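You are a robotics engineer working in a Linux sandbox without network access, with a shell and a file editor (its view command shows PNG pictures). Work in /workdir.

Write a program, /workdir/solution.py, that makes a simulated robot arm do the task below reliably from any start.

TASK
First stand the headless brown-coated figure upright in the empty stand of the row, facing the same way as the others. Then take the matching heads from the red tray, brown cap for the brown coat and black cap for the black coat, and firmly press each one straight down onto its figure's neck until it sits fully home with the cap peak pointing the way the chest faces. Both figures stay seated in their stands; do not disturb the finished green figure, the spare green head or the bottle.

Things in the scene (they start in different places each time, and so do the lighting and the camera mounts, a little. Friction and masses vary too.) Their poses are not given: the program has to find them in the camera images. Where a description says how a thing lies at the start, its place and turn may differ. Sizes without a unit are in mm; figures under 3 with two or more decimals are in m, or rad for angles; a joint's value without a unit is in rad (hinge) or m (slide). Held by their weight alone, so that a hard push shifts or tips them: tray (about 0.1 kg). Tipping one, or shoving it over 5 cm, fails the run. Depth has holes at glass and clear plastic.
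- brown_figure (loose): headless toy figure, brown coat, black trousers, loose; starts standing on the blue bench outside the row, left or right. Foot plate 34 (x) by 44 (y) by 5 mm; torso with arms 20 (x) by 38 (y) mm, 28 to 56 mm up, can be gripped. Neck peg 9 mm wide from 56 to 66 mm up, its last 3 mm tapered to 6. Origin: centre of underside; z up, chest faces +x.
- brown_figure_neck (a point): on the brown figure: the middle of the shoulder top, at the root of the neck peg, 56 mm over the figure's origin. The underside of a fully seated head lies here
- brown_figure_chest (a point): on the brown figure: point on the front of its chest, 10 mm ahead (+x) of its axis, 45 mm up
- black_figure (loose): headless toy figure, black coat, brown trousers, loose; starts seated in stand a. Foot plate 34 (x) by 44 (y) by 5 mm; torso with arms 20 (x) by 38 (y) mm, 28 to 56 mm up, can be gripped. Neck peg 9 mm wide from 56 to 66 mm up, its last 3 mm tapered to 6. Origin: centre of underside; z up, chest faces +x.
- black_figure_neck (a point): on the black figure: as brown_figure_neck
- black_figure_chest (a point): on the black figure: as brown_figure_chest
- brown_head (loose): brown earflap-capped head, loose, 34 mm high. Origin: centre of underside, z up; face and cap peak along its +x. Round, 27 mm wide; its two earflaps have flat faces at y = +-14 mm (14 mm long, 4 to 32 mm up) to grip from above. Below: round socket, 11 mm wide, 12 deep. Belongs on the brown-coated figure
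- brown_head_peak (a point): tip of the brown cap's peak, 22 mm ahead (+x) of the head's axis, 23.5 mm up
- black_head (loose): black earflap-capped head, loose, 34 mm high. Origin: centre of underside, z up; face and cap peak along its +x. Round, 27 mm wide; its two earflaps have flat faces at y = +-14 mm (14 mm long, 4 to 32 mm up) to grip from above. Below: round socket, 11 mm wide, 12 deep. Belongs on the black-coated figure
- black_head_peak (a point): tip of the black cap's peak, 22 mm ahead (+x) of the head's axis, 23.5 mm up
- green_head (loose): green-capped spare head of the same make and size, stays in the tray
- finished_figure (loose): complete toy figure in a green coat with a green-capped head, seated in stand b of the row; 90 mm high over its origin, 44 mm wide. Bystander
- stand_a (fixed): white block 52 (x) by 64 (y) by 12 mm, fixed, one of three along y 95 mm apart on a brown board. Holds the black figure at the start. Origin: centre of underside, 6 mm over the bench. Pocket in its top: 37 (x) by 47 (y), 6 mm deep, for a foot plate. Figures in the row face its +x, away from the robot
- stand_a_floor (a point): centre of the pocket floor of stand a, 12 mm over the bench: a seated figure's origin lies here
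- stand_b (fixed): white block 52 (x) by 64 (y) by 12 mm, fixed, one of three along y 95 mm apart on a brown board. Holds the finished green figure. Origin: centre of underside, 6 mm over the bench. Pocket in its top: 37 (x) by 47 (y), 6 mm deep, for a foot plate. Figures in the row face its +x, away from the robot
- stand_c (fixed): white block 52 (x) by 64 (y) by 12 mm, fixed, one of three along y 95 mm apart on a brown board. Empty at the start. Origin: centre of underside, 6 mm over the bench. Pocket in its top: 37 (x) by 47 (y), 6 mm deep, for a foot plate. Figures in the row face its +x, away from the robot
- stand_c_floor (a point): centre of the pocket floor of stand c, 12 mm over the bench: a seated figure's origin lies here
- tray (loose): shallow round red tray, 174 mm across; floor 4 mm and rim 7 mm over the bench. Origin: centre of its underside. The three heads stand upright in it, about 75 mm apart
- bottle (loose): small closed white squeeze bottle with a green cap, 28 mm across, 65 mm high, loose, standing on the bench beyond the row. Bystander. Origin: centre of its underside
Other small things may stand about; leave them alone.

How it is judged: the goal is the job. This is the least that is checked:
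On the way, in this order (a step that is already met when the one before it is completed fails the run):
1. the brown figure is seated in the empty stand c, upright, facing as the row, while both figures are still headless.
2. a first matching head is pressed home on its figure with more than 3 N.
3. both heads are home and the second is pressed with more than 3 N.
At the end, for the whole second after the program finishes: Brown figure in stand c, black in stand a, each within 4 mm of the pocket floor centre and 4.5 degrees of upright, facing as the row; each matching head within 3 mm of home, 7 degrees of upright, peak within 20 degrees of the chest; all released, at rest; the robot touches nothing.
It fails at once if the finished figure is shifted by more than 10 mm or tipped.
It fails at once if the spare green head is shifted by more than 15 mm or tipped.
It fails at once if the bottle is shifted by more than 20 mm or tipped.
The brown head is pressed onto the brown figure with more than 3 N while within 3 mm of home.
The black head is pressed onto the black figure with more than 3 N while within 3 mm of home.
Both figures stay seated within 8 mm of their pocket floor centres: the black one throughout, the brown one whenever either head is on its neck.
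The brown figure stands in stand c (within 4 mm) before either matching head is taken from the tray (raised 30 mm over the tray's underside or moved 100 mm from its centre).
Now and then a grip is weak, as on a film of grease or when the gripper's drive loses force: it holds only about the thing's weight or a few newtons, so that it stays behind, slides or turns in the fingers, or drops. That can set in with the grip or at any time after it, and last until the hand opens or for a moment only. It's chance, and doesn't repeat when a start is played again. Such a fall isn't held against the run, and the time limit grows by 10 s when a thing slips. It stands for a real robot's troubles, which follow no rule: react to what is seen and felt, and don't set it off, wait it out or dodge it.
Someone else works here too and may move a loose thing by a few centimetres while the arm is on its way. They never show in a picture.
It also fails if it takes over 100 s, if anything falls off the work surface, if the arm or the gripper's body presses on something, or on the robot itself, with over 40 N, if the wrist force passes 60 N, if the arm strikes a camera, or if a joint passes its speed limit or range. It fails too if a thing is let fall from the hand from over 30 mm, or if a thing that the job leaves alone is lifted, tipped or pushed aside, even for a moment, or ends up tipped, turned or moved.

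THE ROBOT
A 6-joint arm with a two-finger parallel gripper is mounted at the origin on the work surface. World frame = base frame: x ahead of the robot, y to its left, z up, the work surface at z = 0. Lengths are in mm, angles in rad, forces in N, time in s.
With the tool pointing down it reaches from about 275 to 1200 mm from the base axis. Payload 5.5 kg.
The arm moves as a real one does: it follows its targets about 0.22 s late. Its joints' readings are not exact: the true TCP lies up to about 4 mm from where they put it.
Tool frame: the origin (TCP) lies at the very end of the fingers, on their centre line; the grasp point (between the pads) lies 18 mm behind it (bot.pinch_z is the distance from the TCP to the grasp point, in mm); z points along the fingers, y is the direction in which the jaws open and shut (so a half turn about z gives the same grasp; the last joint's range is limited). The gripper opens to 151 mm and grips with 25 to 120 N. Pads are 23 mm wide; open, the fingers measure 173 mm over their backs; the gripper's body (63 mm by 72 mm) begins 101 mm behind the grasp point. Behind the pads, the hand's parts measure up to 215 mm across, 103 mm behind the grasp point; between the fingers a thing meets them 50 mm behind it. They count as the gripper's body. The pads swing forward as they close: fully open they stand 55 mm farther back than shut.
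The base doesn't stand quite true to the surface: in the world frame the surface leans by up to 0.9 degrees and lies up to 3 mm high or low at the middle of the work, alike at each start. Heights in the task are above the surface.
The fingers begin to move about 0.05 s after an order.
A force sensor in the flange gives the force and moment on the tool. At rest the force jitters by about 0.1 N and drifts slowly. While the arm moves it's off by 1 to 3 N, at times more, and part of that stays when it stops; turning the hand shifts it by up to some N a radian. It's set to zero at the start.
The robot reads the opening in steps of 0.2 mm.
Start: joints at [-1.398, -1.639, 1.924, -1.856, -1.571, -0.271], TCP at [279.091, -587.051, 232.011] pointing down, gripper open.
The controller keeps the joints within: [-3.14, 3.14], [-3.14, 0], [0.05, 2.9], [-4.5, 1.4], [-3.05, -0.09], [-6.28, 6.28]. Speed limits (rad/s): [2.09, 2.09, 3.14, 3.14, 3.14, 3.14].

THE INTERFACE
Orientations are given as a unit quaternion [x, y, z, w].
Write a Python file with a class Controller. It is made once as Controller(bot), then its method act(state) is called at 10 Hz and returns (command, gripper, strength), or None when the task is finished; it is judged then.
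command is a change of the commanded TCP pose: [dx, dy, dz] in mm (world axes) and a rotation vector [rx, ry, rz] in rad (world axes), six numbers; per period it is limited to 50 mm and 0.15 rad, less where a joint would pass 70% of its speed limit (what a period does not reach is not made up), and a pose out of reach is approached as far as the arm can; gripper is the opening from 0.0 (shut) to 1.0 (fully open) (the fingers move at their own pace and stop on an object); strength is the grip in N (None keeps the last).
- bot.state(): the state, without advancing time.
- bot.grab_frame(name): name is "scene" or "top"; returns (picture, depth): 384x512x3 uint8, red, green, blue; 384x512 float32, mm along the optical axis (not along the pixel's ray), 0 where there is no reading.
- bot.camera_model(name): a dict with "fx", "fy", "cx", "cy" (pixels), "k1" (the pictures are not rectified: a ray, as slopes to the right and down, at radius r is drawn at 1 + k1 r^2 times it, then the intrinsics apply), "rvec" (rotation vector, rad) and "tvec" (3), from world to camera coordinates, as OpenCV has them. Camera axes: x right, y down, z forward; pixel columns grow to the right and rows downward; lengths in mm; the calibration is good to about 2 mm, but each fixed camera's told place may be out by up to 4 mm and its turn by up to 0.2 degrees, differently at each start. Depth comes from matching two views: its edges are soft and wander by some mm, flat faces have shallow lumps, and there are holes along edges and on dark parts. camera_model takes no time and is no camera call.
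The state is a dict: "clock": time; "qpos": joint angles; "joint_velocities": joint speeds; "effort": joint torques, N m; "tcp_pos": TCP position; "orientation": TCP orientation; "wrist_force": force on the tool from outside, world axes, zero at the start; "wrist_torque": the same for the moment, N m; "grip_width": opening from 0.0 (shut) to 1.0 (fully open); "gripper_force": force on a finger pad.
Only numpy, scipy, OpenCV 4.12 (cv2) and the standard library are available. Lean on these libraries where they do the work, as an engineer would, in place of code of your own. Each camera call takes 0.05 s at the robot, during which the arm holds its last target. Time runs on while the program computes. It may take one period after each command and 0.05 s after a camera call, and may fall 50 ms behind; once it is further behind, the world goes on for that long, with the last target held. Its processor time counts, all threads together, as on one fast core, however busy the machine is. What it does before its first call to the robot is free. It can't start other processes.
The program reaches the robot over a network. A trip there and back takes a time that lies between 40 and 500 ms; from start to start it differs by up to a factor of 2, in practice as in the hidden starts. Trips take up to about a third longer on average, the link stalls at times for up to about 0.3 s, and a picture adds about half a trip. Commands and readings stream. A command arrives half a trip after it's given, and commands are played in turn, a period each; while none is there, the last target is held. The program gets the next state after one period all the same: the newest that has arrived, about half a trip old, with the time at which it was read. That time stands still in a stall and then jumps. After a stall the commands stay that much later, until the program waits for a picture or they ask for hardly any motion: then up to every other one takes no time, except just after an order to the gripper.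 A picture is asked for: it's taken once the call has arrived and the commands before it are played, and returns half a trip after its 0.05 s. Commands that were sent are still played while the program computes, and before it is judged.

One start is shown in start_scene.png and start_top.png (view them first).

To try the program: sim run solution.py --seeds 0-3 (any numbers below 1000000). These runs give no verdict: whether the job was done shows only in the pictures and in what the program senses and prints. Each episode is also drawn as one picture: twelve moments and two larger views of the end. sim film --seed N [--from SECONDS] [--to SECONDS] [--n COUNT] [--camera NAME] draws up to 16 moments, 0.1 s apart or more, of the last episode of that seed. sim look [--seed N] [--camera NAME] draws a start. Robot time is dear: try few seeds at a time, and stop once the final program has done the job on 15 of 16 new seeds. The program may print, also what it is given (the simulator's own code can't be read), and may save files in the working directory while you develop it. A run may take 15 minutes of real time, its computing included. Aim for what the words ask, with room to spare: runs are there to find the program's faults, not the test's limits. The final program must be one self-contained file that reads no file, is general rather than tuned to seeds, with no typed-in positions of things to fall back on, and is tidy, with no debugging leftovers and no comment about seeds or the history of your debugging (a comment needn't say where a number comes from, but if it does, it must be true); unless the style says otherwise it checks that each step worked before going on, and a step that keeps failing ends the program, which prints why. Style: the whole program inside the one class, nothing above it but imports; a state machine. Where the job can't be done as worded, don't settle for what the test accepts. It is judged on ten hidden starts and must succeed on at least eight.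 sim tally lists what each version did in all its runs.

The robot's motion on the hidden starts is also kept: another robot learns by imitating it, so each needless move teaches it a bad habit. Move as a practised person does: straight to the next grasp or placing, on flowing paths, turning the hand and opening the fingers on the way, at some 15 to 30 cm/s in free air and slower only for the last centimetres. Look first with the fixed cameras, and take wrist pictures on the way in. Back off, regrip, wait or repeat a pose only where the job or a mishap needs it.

View /workdir/start_scene.png

View /workdir/start_top.png

```bash
cd /workdir; ls -la; sim --help; sim run --help; sim film --help; sim look --help; nproc; python3 -c "import cv2,scipy,numpy;print(cv2.__version__,scipy.__version__,numpy.__version__)"; python3 -c "import matplotlib"
```

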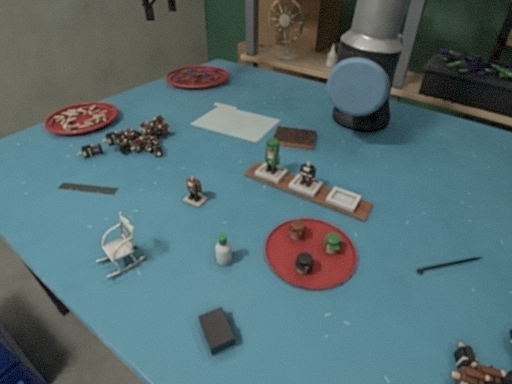

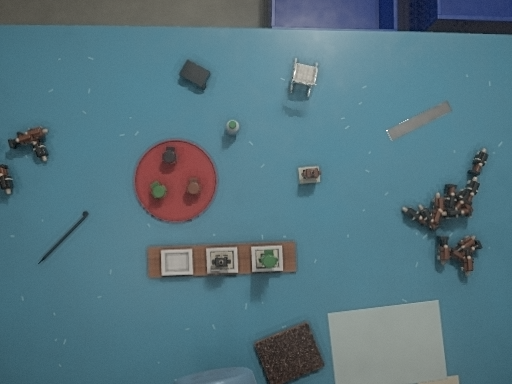

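```text
total 528
drwxr-xr-x  3 agent agent   4096 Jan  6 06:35 .
drwxr-xr-x 23 root  root    4096 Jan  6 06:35 ..
drwxr-xr-x  2 agent agent   4096 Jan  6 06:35 pics
-rw-r--r--  1 agent agent 282139 Jan  1  1970 start_scene.png
-rw-r--r--  1 agent agent 241818 Jan  1  1970 start_top.png
usage: sim [-h] {run,look,film,tally} ...

positional arguments:
  {run,look,film,tally}

options:
  -h, --help            show this help message and exit
usage: sim run [-h] [--seeds SEEDS] [--film] program

positional arguments:
  program

options:
  -h, --help     show this help message and exit
  --seeds SEEDS
  --film
usage: sim film [-h] [--seed SEED] [--from START] [--to STOP] [--n N]
                [--camera CAMERA]

options:
  -h, --help       show this help message and exit
  --seed SEED
  --from START
  --to STOP
  --n N
  --camera CAMERA
usage: sim look [-h] [--seed SEED] [--camera CAMERA]

options:
  -h, --help       show this help message and exit
  --seed SEED
  --camera CAMERA
4
4.12.0 1.16.1 2.3.5
Traceback (most recent call last):
  File "<string>", line 1, in <module>
    import matplotlib
ModuleNotFoundError: No module named 'matplotlib'
```

```bash
cd /workdir; mkdir -p data; cat > cap.py <<'E'
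import numpy as np, pickle, time, os
class Controller:
    def __init__(s,bot):
        s.bot=bot
        print(dir(bot), bot.pinch_z)
        d={}
        print(bot.state())
        for n in ("top","scene"):
            d[n+"_m"]=bot.camera_model(n); print(d[n+"_m"])
            d[n]=[]
            for k in range(3):
                d[n].append(bot.grab_frame(n)); print(bot.state()["clock"])
        i=len(os.listdir("/workdir/data"))
        pickle.dump(d,open("/workdir/data/c_%d.pkl"%int(abs(d["top_m"]["tvec"][0])*1000),"wb"))
    def act(s,st):
        return None
E
sim run cap.py --seeds 0-5; ls -lt data pics
```

```text
seed 0: ran (2.34 s)
  peaks (forces smoothed over 0.04 s; joint_speed as a share of its limit): {'wrist_N': 0.03, 'joint_speed': 0.0}
  printed:
    ['MotionError', '__class__', '__delattr__', '__dict__', '__dir__', '__doc__', '__eq__', '__format__', '__ge__', '__getattribute__', '__getstate__', '__gt__', '__hash__', '__init__', '__init_subclass__', '__le__', '__lt__', '__module__', '__ne__', '__new__', '__reduce__', '__reduce_ex__', '__repr__', '__setattr__', '__sizeof__', '__str__', '__subclasshook__', '__weakref__', 'camera_model', 'grab_frame', 'pinch_z', 'state'] 18.0
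    {'clock': 0.0, 'qpos': array([-1.3980051 , -1.63870268,  1.92420982, -1.85629809, -1.5707999 ,
           -0.27101374]), 'joint_velocities': array([ 0.00051332, -0.00040476, -0.00147988, -0.00112515, -0.00091043,
           -0.00013082]), 'effort': array([ 6.31514371e-01, -4.17633542e+01, -4.69792058e+01, -4.50628132e+00,
            1.05372701e-02,  2.14218589e-03]), 'tcp_pos': array([ 279.08697722, -587.04626329,  232.00576108]), 'orientation': array([ 8.45393083e-01, -5.34144676e-01, -3.12996638e-06, -7.93942794e-07]), 'wrist_force': array([0., 0., 0.]), 'wrist_torque': array([-3.68451068e-05, -5.18422424e-04,  3.13599116e-04]), 'gripper_force': 0.0, 'grip_width': 0.9997745358090185}
    {'fx': 575.0180665477445, 'fy': 575.0180665477445, 'cx': 251.5837263491547, 'cy': 196.24418640805305, 'k1': -0.057025536677430565, 'rvec': array([ 2.18642534, -2.19805697,  0.0989761 ]), 'tvec': array([ -20.10578186,  603.78633037, 1164.90076202])}
    0.125
    0.2667
    0.4833
    {'fx': 312.6115142832511, 'fy': 312.6115142832511, 'cx': 261.21687672387407, 'cy': 191.99820865529935, 'k1': -0.06795382715934509, 'rvec': array([ 1.13205625,  2.26946994, -1.08624942]), 'tvec': array([ 362.0485615 , -246.88935412, 1024.40649139])}
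    0.65
    0.8417
    1.0083
seed 1: ran (2.54 s)
  peaks (forces smoothed over 0.04 s; joint_speed as a share of its limit): {'wrist_N': 0.03, 'joint_speed': 0.0}
  printed:
    ['MotionError', '__class__', '__delattr__', '__dict__', '__dir__', '__doc__', '__eq__', '__format__', '__ge__', '__getattribute__', '__getstate__', '__gt__', '__hash__', '__init__', '__init_subclass__', '__le__', '__lt__', '__module__', '__ne__', '__new__', '__reduce__', '__reduce_ex__', '__repr__', '__setattr__', '__sizeof__', '__str__', '__subclasshook__', '__weakref__', 'camera_model', 'grab_frame', 'pinch_z', 'state'] 18.0
    {'clock': 0.0, 'qpos': array([-1.39799878, -1.63869689,  1.92420101, -1.85630438, -1.57079811,
           -0.27099703]), 'joint_velocities': array([-0.00068483,  0.00043986, -0.00122433, -0.00047615,  0.00242367,
            0.00138098]), 'effort': array([ 6.32666829e-01, -4.17703231e+01, -4.69765755e+01, -4.50549208e+00,
            1.64099403e-02,  4.96539315e-03]), 'tcp_pos': array([ 279.09272309, -587.05201237,  232.00877509]), 'orientation': array([ 8.45390307e-01, -5.34149071e-01,  6.58383536e-07,  2.05676471e-06]), 'wrist_force': array([0., 0., 0.]), 'wrist_torque': array([0.00600881, 0.00400564, 0.00226419]), 'gripper_force': 0.0, 'grip_width': 0.9997745358090185}
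    {'fx': 575.0180665477445, 'fy': 575.0180665477445, 'cx': 251.5837263491547, 'cy': 196.24418640805305, 'k1': -0.057025536677430565, 'rvec': array([ 2.16424465, -2.20717678,  0.10638754]), 'tvec': array([8.67026991e-01, 6.01925727e+02, 1.18288584e+03])}
    0.15
    0.3667
    0.5667
    {'fx': 312.6115142832511, 'fy': 312.6115142832511, 'cx': 261.21687672387407, 'cy': 191.99820865529935, 'k1': -0.06795382715934509, 'rvec': array([ 1.1816642 ,  2.20080243, -1.08921319]), 'tvec': array([ 324.66004436, -254.5831827 , 1015.38806799])}
    0.775
    0.9833
    1.1917
seed 2: ran (2.27 s)
  peaks (forces smoothed over 0.04 s; joint_speed as a share of its limit): {'wrist_N': 0.03, 'joint_speed': 0.0}
  printed:
    ['MotionError', '__class__', '__delattr__', '__dict__', '__dir__', '__doc__', '__eq__', '__format__', '__ge__', '__getattribute__', '__getstate__', '__gt__', '__hash__', '__init__', '__init_subclass__', '__le__', '__lt__', '__module__', '__ne__', '__new__', '__reduce__', '__reduce_ex__', '__repr__', '__setattr__', '__sizeof__', '__str__', '__subclasshook__', '__weakref__', 'camera_model', 'grab_frame', 'pinch_z', 'state'] 18.0
    {'clock': 0.0, 'qpos': array([-1.39799027, -1.63869667,  1.92420508, -1.85629868, -1.57080499,
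           -0.27099196]), 'joint_velocities': array([-0.0009009 , -0.00064191,  0.00135704,  0.0002211 ,  0.00158413,
           -0.00140483]), 'effort': array([ 6.31533463e-01, -4.17750077e+01, -4.69794135e+01, -4.50638726e+00,
            1.10194951e-02, -3.81177867e-03]), 'tcp_pos': array([ 279.0942273 , -587.04563177,  232.00524068]), 'orientation': array([ 8.45391224e-01, -5.34147618e-01, -5.24088452e-06,  6.67252047e-07]), 'wrist_force': array([0., 0., 0.]), 'wrist_torque': array([-9.22420614e-05,  8.72948914e-04,  6.58285060e-04]), 'gripper_force': 0.0, 'grip_width': 0.9997745358090185}
    {'fx': 575.0180665477445, 'fy': 575.0180665477445, 'cx': 251.5837263491547, 'cy': 196.24418640805305, 'k1': -0.057025536677430565, 'rvec': array([ 2.21920299, -2.18280996,  0.12937552]), 'tvec': array([ -32.74959722,  604.9700182 , 1188.17693635])}
    0.125
    0.2833
    0.45
    {'fx': 312.6115142832511, 'fy': 312.6115142832511, 'cx': 261.21687672387407, 'cy': 191.99820865529935, 'k1': -0.06795382715934509, 'rvec': array([ 1.13907657,  2.25589536, -1.13753375]), 'tvec': array([ 385.96776322, -246.75232482, 1030.72454058])}
    0.6083
    0.7667
    0.9333
seed 3: ran (2.34 s)
  peaks (forces smoothed over 0.04 s; joint_speed as a share of its limit): {'wrist_N': 0.03, 'joint_speed': 0.0}
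  printed:
    ['MotionError', '__class__', '__delattr__', '__dict__', '__dir__', '__doc__', '__eq__', '__format__', '__ge__', '__getattribute__', '__getstate__', '__gt__', '__hash__', '__init__', '__init_subclass__', '__le__', '__lt__', '__module__', '__ne__', '__new__', '__reduce__', '__reduce_ex__', '__repr__', '__setattr__', '__sizeof__', '__str__', '__subclasshook__', '__weakref__', 'camera_model', 'grab_frame', 'pinch_z', 'state'] 18.0
    {'clock': 0.0, 'qpos': array([-1.3979964 , -1.63869781,  1.92419876, -1.8562994 , -1.57078961,
           -0.27100036]), 'joint_velocities': array([-0.00118624,  0.00100012,  0.00044484,  0.000566  ,  0.00019199,
           -0.00099795]), 'effort': array([ 6.27085443e-01, -4.17828782e+01, -4.69806108e+01, -4.50042497e+00,
            1.35273281e-02, -7.45721625e-04]), 'tcp_pos': array([ 279.09733429, -587.04999676,  232.01025496]), 'orientation': array([ 8.45391831e-01, -5.34146658e-01,  3.20030169e-06, -1.47167750e-06]), 'wrist_force': array([0., 0., 0.]), 'wrist_torque': array([-0.0047304 ,  0.00074091,  0.00360611]), 'gripper_force': 0.0, 'grip_width': 0.9997745358090185}
    {'fx': 575.0180665477445, 'fy': 575.0180665477445, 'cx': 251.5837263491547, 'cy': 196.24418640805305, 'k1': -0.057025536677430565, 'rvec': array([ 2.22464308, -2.17309238,  0.05705582]), 'tvec': array([  -9.39407081,  583.37215831, 1206.4205208 ])}
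    0.125
    0.3083
    0.475
    {'fx': 312.6115142832511, 'fy': 312.6115142832511, 'cx': 261.21687672387407, 'cy': 191.99820865529935, 'k1': -0.06795382715934509, 'rvec': array([ 1.15529127,  2.24630332, -1.10386818]), 'tvec': array([ 370.48706717, -253.96868835, 1029.4969041 ])}
    0.6667
    0.8333
    1.0
seed 4: ran (2.73 s)
  peaks (forces smoothed over 0.04 s; joint_speed as a share of its limit): {'wrist_N': 0.03, 'joint_speed': 0.0}
  printed:
    ['MotionError', '__class__', '__delattr__', '__dict__', '__dir__', '__doc__', '__eq__', '__format__', '__ge__', '__getattribute__', '__getstate__', '__gt__', '__hash__', '__init__', '__init_subclass__', '__le__', '__lt__', '__module__', '__ne__', '__new__', '__reduce__', '__reduce_ex__', '__repr__', '__setattr__', '__sizeof__', '__str__', '__subclasshook__', '__weakref__', 'camera_model', 'grab_frame', 'pinch_z', 'state'] 18.0
    {'clock': 0.0, 'qpos': array([-1.39799729, -1.63869662,  1.92420329, -1.85629433, -1.5707968 ,
           -0.27100079]), 'joint_velocities': array([-0.00054246,  0.00054472, -0.0002376 , -0.00117743, -0.00026542,
            0.00028133]), 'effort': array([ 6.30606642e-01, -4.17791311e+01, -4.69806346e+01, -4.50427975e+00,
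            6.26671397e-03, -2.89178635e-03]), 'tcp_pos': array([ 279.09320833, -587.04630222,  232.00587953]), 'orientation': array([ 8.45391709e-01, -5.34146851e-01, -3.08294098e-06, -3.05282323e-06]), 'wrist_force': array([0., 0., 0.]), 'wrist_torque': array([ 0.00083914, -0.00156946,  0.00734433]), 'gripper_force': 0.0, 'grip_width': 0.9997745358090185}
    {'fx': 575.0180665477445, 'fy': 575.0180665477445, 'cx': 251.5837263491547, 'cy': 196.24418640805305, 'k1': -0.057025536677430565, 'rvec': array([ 2.19133316, -2.16226646,  0.09340018]), 'tvec': array([ -12.00157498,  607.04733269, 1185.10111244])}
    0.1583
    0.4083
    0.65
    {'fx': 312.6115142832511, 'fy': 312.6115142832511, 'cx': 261.21687672387407, 'cy': 191.99820865529935, 'k1': -0.06795382715934509, 'rvec': array([ 1.16943518,  2.19818197, -1.12594966]), 'tvec': array([ 322.22878544, -235.03468153, 1053.93187093])}
    0.8917
    1.1333
    1.3667
seed 5: ran (2.36 s)
  peaks (forces smoothed over 0.04 s; joint_speed as a share of its limit): {'wrist_N': 0.03, 'joint_speed': 0.0}
  printed:
    ['MotionError', '__class__', '__delattr__', '__dict__', '__dir__', '__doc__', '__eq__', '__format__', '__ge__', '__getattribute__', '__getstate__', '__gt__', '__hash__', '__init__', '__init_subclass__', '__le__', '__lt__', '__module__', '__ne__', '__new__', '__reduce__', '__reduce_ex__', '__repr__', '__setattr__', '__sizeof__', '__str__', '__subclasshook__', '__weakref__', 'camera_model', 'grab_frame', 'pinch_z', 'state'] 18.0
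    {'clock': 0.0, 'qpos': array([-1.39799592, -1.63870333,  1.92420165, -1.85630903, -1.57079559,
           -0.27100873]), 'joint_velocities': array([ 0.00011771,  0.00196301, -0.00058948, -0.00195048,  0.00106827,
           -0.00015806]), 'effort': array([ 6.31132318e-01, -4.17888714e+01, -4.69859576e+01, -4.50183027e+00,
            4.84034231e-03,  2.49061004e-03]), 'tcp_pos': array([ 279.09559212, -587.05220092,  232.01293873]), 'orientation': array([ 8.45394194e-01, -5.34142918e-01,  5.10142733e-06,  5.08363229e-06]), 'wrist_force': array([0., 0., 0.]), 'wrist_torque': array([-0.00706811, -0.00248593, -0.00060301]), 'gripper_force': 0.0, 'grip_width': 0.9997745358090185}
    {'fx': 575.0180665477445, 'fy': 575.0180665477445, 'cx': 251.5837263491547, 'cy': 196.24418640805305, 'k1': -0.057025536677430565, 'rvec': array([ 2.18719841, -2.21747065,  0.1107996 ]), 'tvec': array([ -11.96318052,  592.3966874 , 1182.43836651])}
    0.1333
    0.3083
    0.4917
    {'fx': 312.6115142832511, 'fy': 312.6115142832511, 'cx': 261.21687672387407, 'cy': 191.99820865529935, 'k1': -0.06795382715934509, 'rvec': array([ 1.09795905,  2.26538758, -1.10202271]), 'tvec': array([ 386.68086668, -228.0056562 , 1015.41379704])}
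    0.6667
    0.85
    1.0167
6 run
data:
total 48408
-rw-r--r-- 1 agent agent 8258711 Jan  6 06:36 c_11963.pkl
-rw-r--r-- 1 agent agent 8258711 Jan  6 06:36 c_12001.pkl
-rw-r--r-- 1 agent agent 8258711 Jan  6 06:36 c_867.pkl
-rw-r--r-- 1 agent agent 8258711 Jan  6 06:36 c_9394.pkl
-rw-r--r-- 1 agent agent 8258711 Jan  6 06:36 c_20105.pkl
-rw-r--r-- 1 agent agent 8258711 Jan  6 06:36 c_32749.pkl

pics:
total 0
```

```bash
cd /workdir; cd data; mv c_20105.pkl s0.pkl; mv c_867.pkl s1.pkl; mv c_32749.pkl s2.pkl; mv c_9394.pkl s3.pkl; mv c_12001.pkl s4.pkl; mv c_11963.pkl s5.pkl; cd ..
cat > v.py <<'E'
import pickle,cv2,numpy as np
rows=[]
for i in range(6):
    d=pickle.load(open(f"data/s{i}.pkl","rb"))
    rows.append(np.hstack([d["top"][0][0],d["scene"][0][0]]))
    for n in("top","scene"):
        m=d[n+"_m"];R=cv2.Rodrigues(m["rvec"])[0];print(n,-R.T@m["tvec"])
cv2.imwrite("a.png",np.hstack([np.vstack(rows[:3]),np.vstack(rows[3:])])[:,:,::-1])
d=pickle.load(open(f"data/s0.pkl","rb"))
o=[]
for n,(x,y) in (("top",(120,120)),("scene",(170,125))):
    im=d[n][0][0][y:y+170,x:x+220]; 
    m=d[n+"_m"];R=cv2.Rodrigues(m["rvec"])[0]
    v,u=np.mgrid[:384,:512];a=(u-m["cx"])/m["fx"];b=(v-m["cy"])/m["fy"];s=np.ones_like(a)
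    for k in range(5): s=1+m["k1"]*(a*a+b*b)/s**2
    z=d[n][0][1];P=(np.dstack([a/s*z,b/s*z,z])-m["tvec"])@R
    h=cv2.applyColorMap(np.clip((P[...,2]+15)*3,0,255).astype(np.uint8),cv2.COLORMAP_TURBO);h[z==0]=0
    o.append(np.hstack([cv2.resize(im[:,:,::-1],None,fx=4,fy=4,interpolation=cv2.INTER_CUBIC),cv2.resize(h[y:y+170,x:x+220],None,fx=4,fy=4,interpolation=0)]))
cv2.imwrite("b.png",np.vstack(o))
E
python3 v.py
```

View /workdir/a.png

View /workdir/b.png

```text
top [ 516.89539059   -2.86037172 1206.13719536]
scene [976.32375751 286.82251265 453.83580778]
top [ 501.88579955    7.28599151 1228.65447023]
scene [978.21517398 264.29607801 417.69884661]
top [ 511.56488821   25.24055635 1231.45847294]
scene [996.26052035 291.18903536 441.50291492]
top [ 524.82879398    8.33888633 1233.02351828]
scene [994.83484699 275.31476374 442.86571918]
top [ 502.53614072   -5.46312212 1233.10288711]
scene [992.61760674 300.97098276 440.4223366 ]
top [ 510.79175568   19.65448769 1219.81266061]
scene [981.68765441 273.1612497  440.73362928]
```

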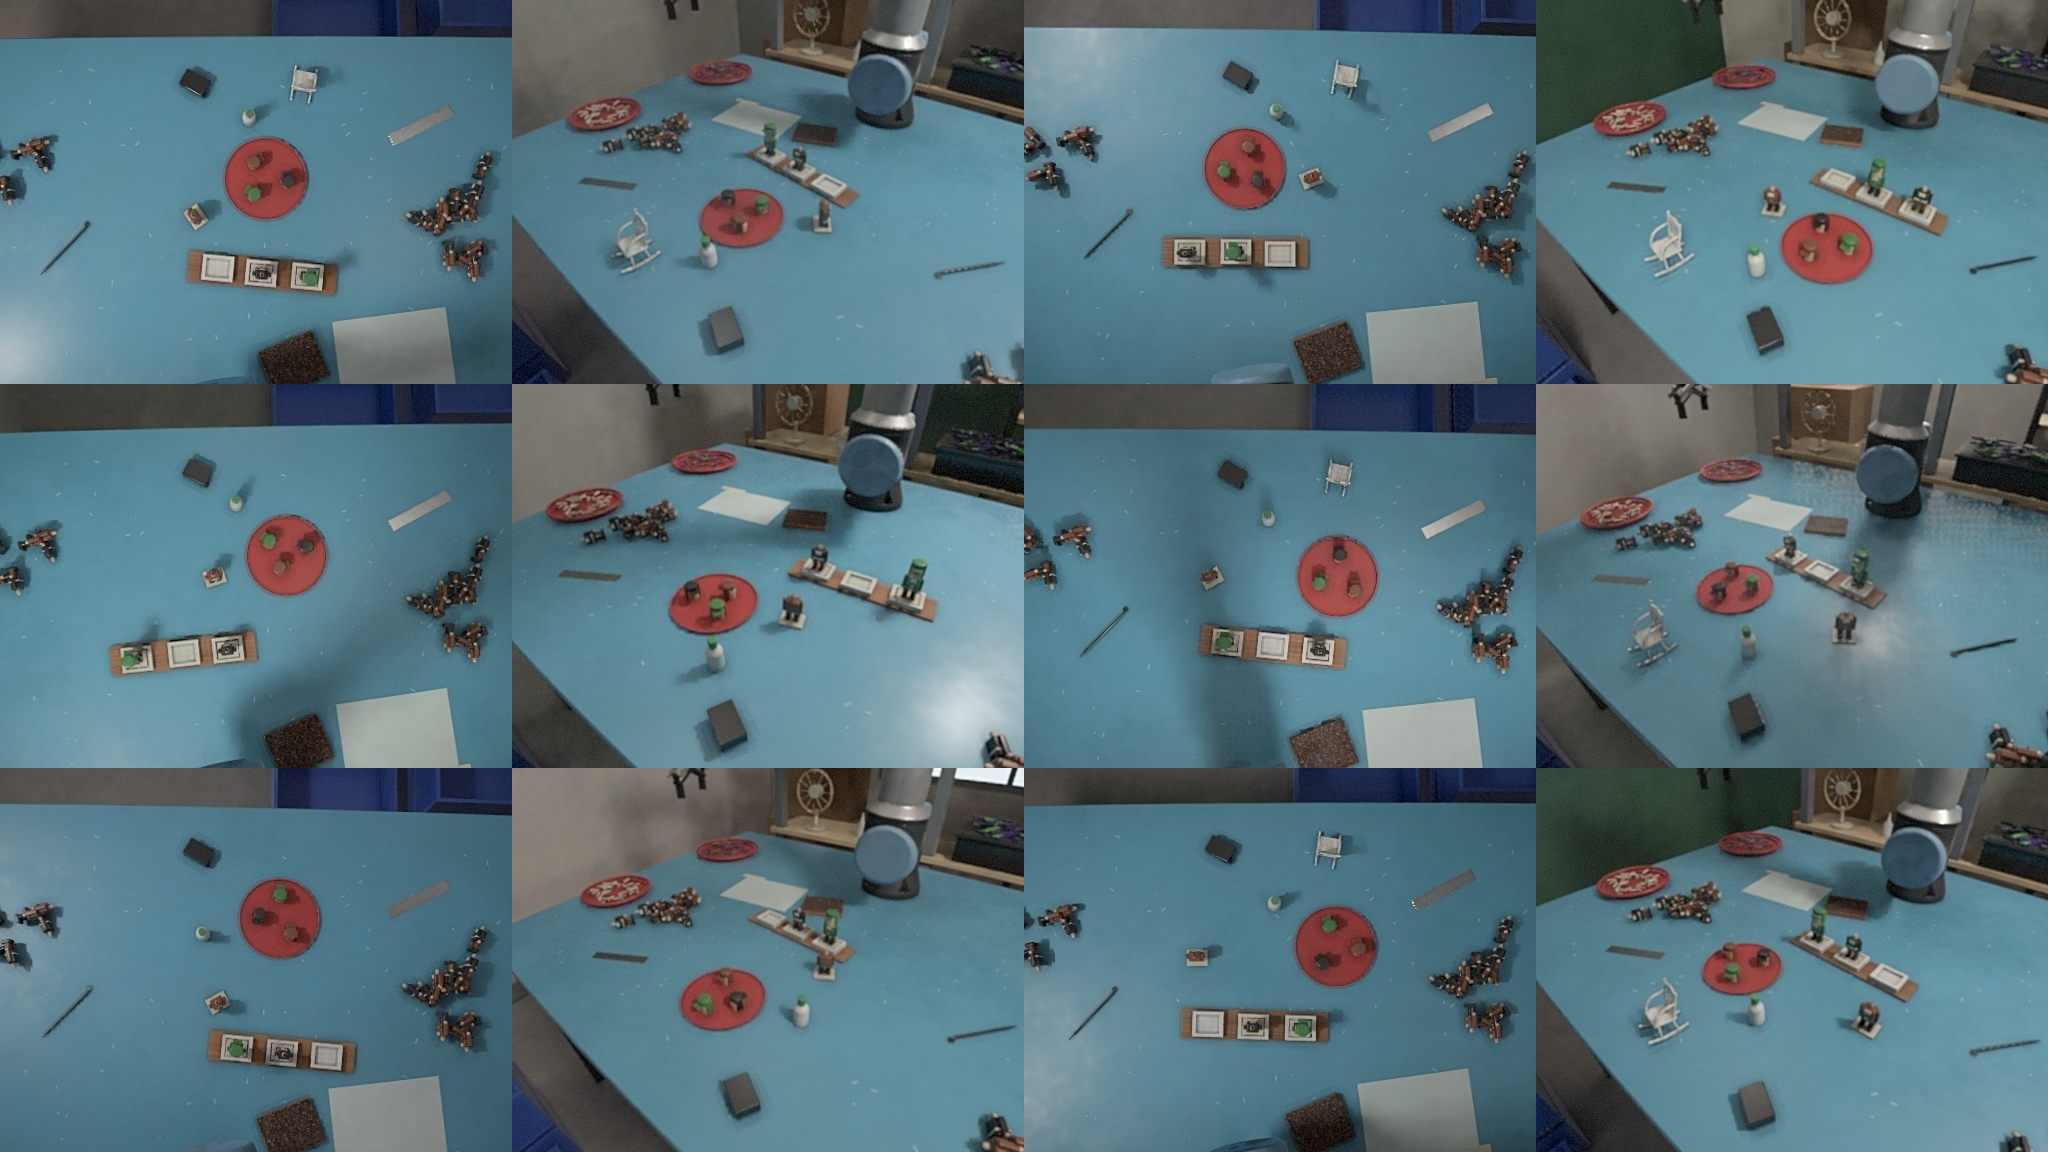

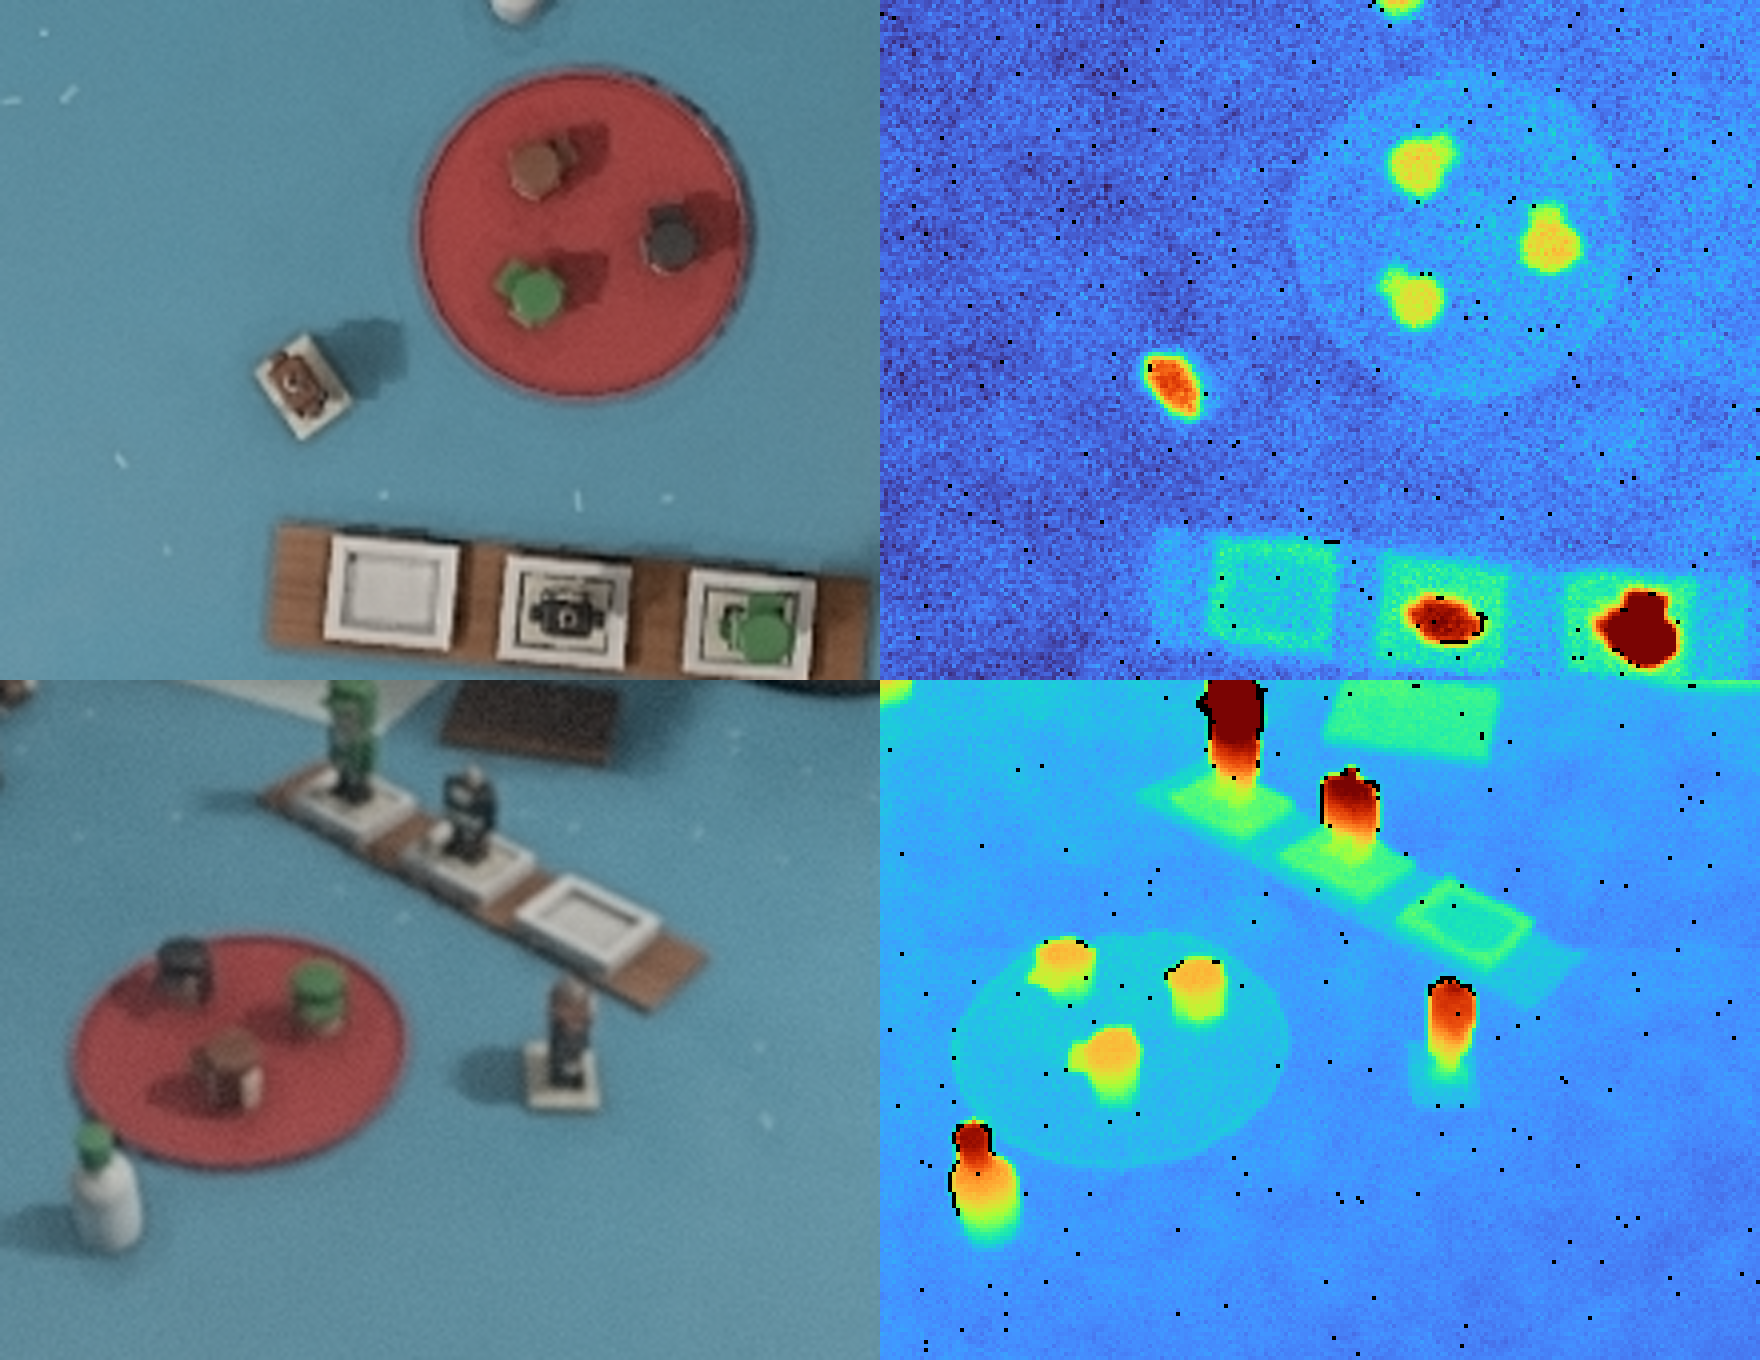

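```bash
cd /workdir; cat > v2.py <<'E'
import pickle,cv2,numpy as np
T=[(195,216),(214,193),(216,234),(287,178),(188,193),(173,189)]
S=[(310,217),(280,226),(313,197),(237,200),(308,243),(330,251)]
B=[(261,273),(228,265),(282,285),(165,252),(295,265),(229,259)]
BS=[(287,160),(306,174),(287,153),(386,202),(254,164),(317,180)]
rows=[[],[],[],[]]
for i in range(6):
    d=pickle.load(open(f"data/s{i}.pkl","rb"))
    for r,(n,L) in enumerate((("top",T),("scene",S),("top",B),("scene",BS))):
        im=np.mean([f[0] for f in d[n]],0)
        x,y=L[i]
        c=np.clip(im[y-20:y+20,x-20:x+20,::-1]*1.5,0,255).astype(np.uint8)
        rows[r].append(cv2.resize(c,None,fx=8,fy=8,interpolation=cv2.INTER_CUBIC))
cv2.imwrite("a.png",np.vstack([np.hstack(r) for r in rows]))
E
python3 v2.py; sim look --seed 0 --camera x; sim look --seed 0; ls pics
```

View /workdir/a.png

```text
picture: /workdir/pics/look_2.png
look_2.png
refused: cameras: scene, top
```

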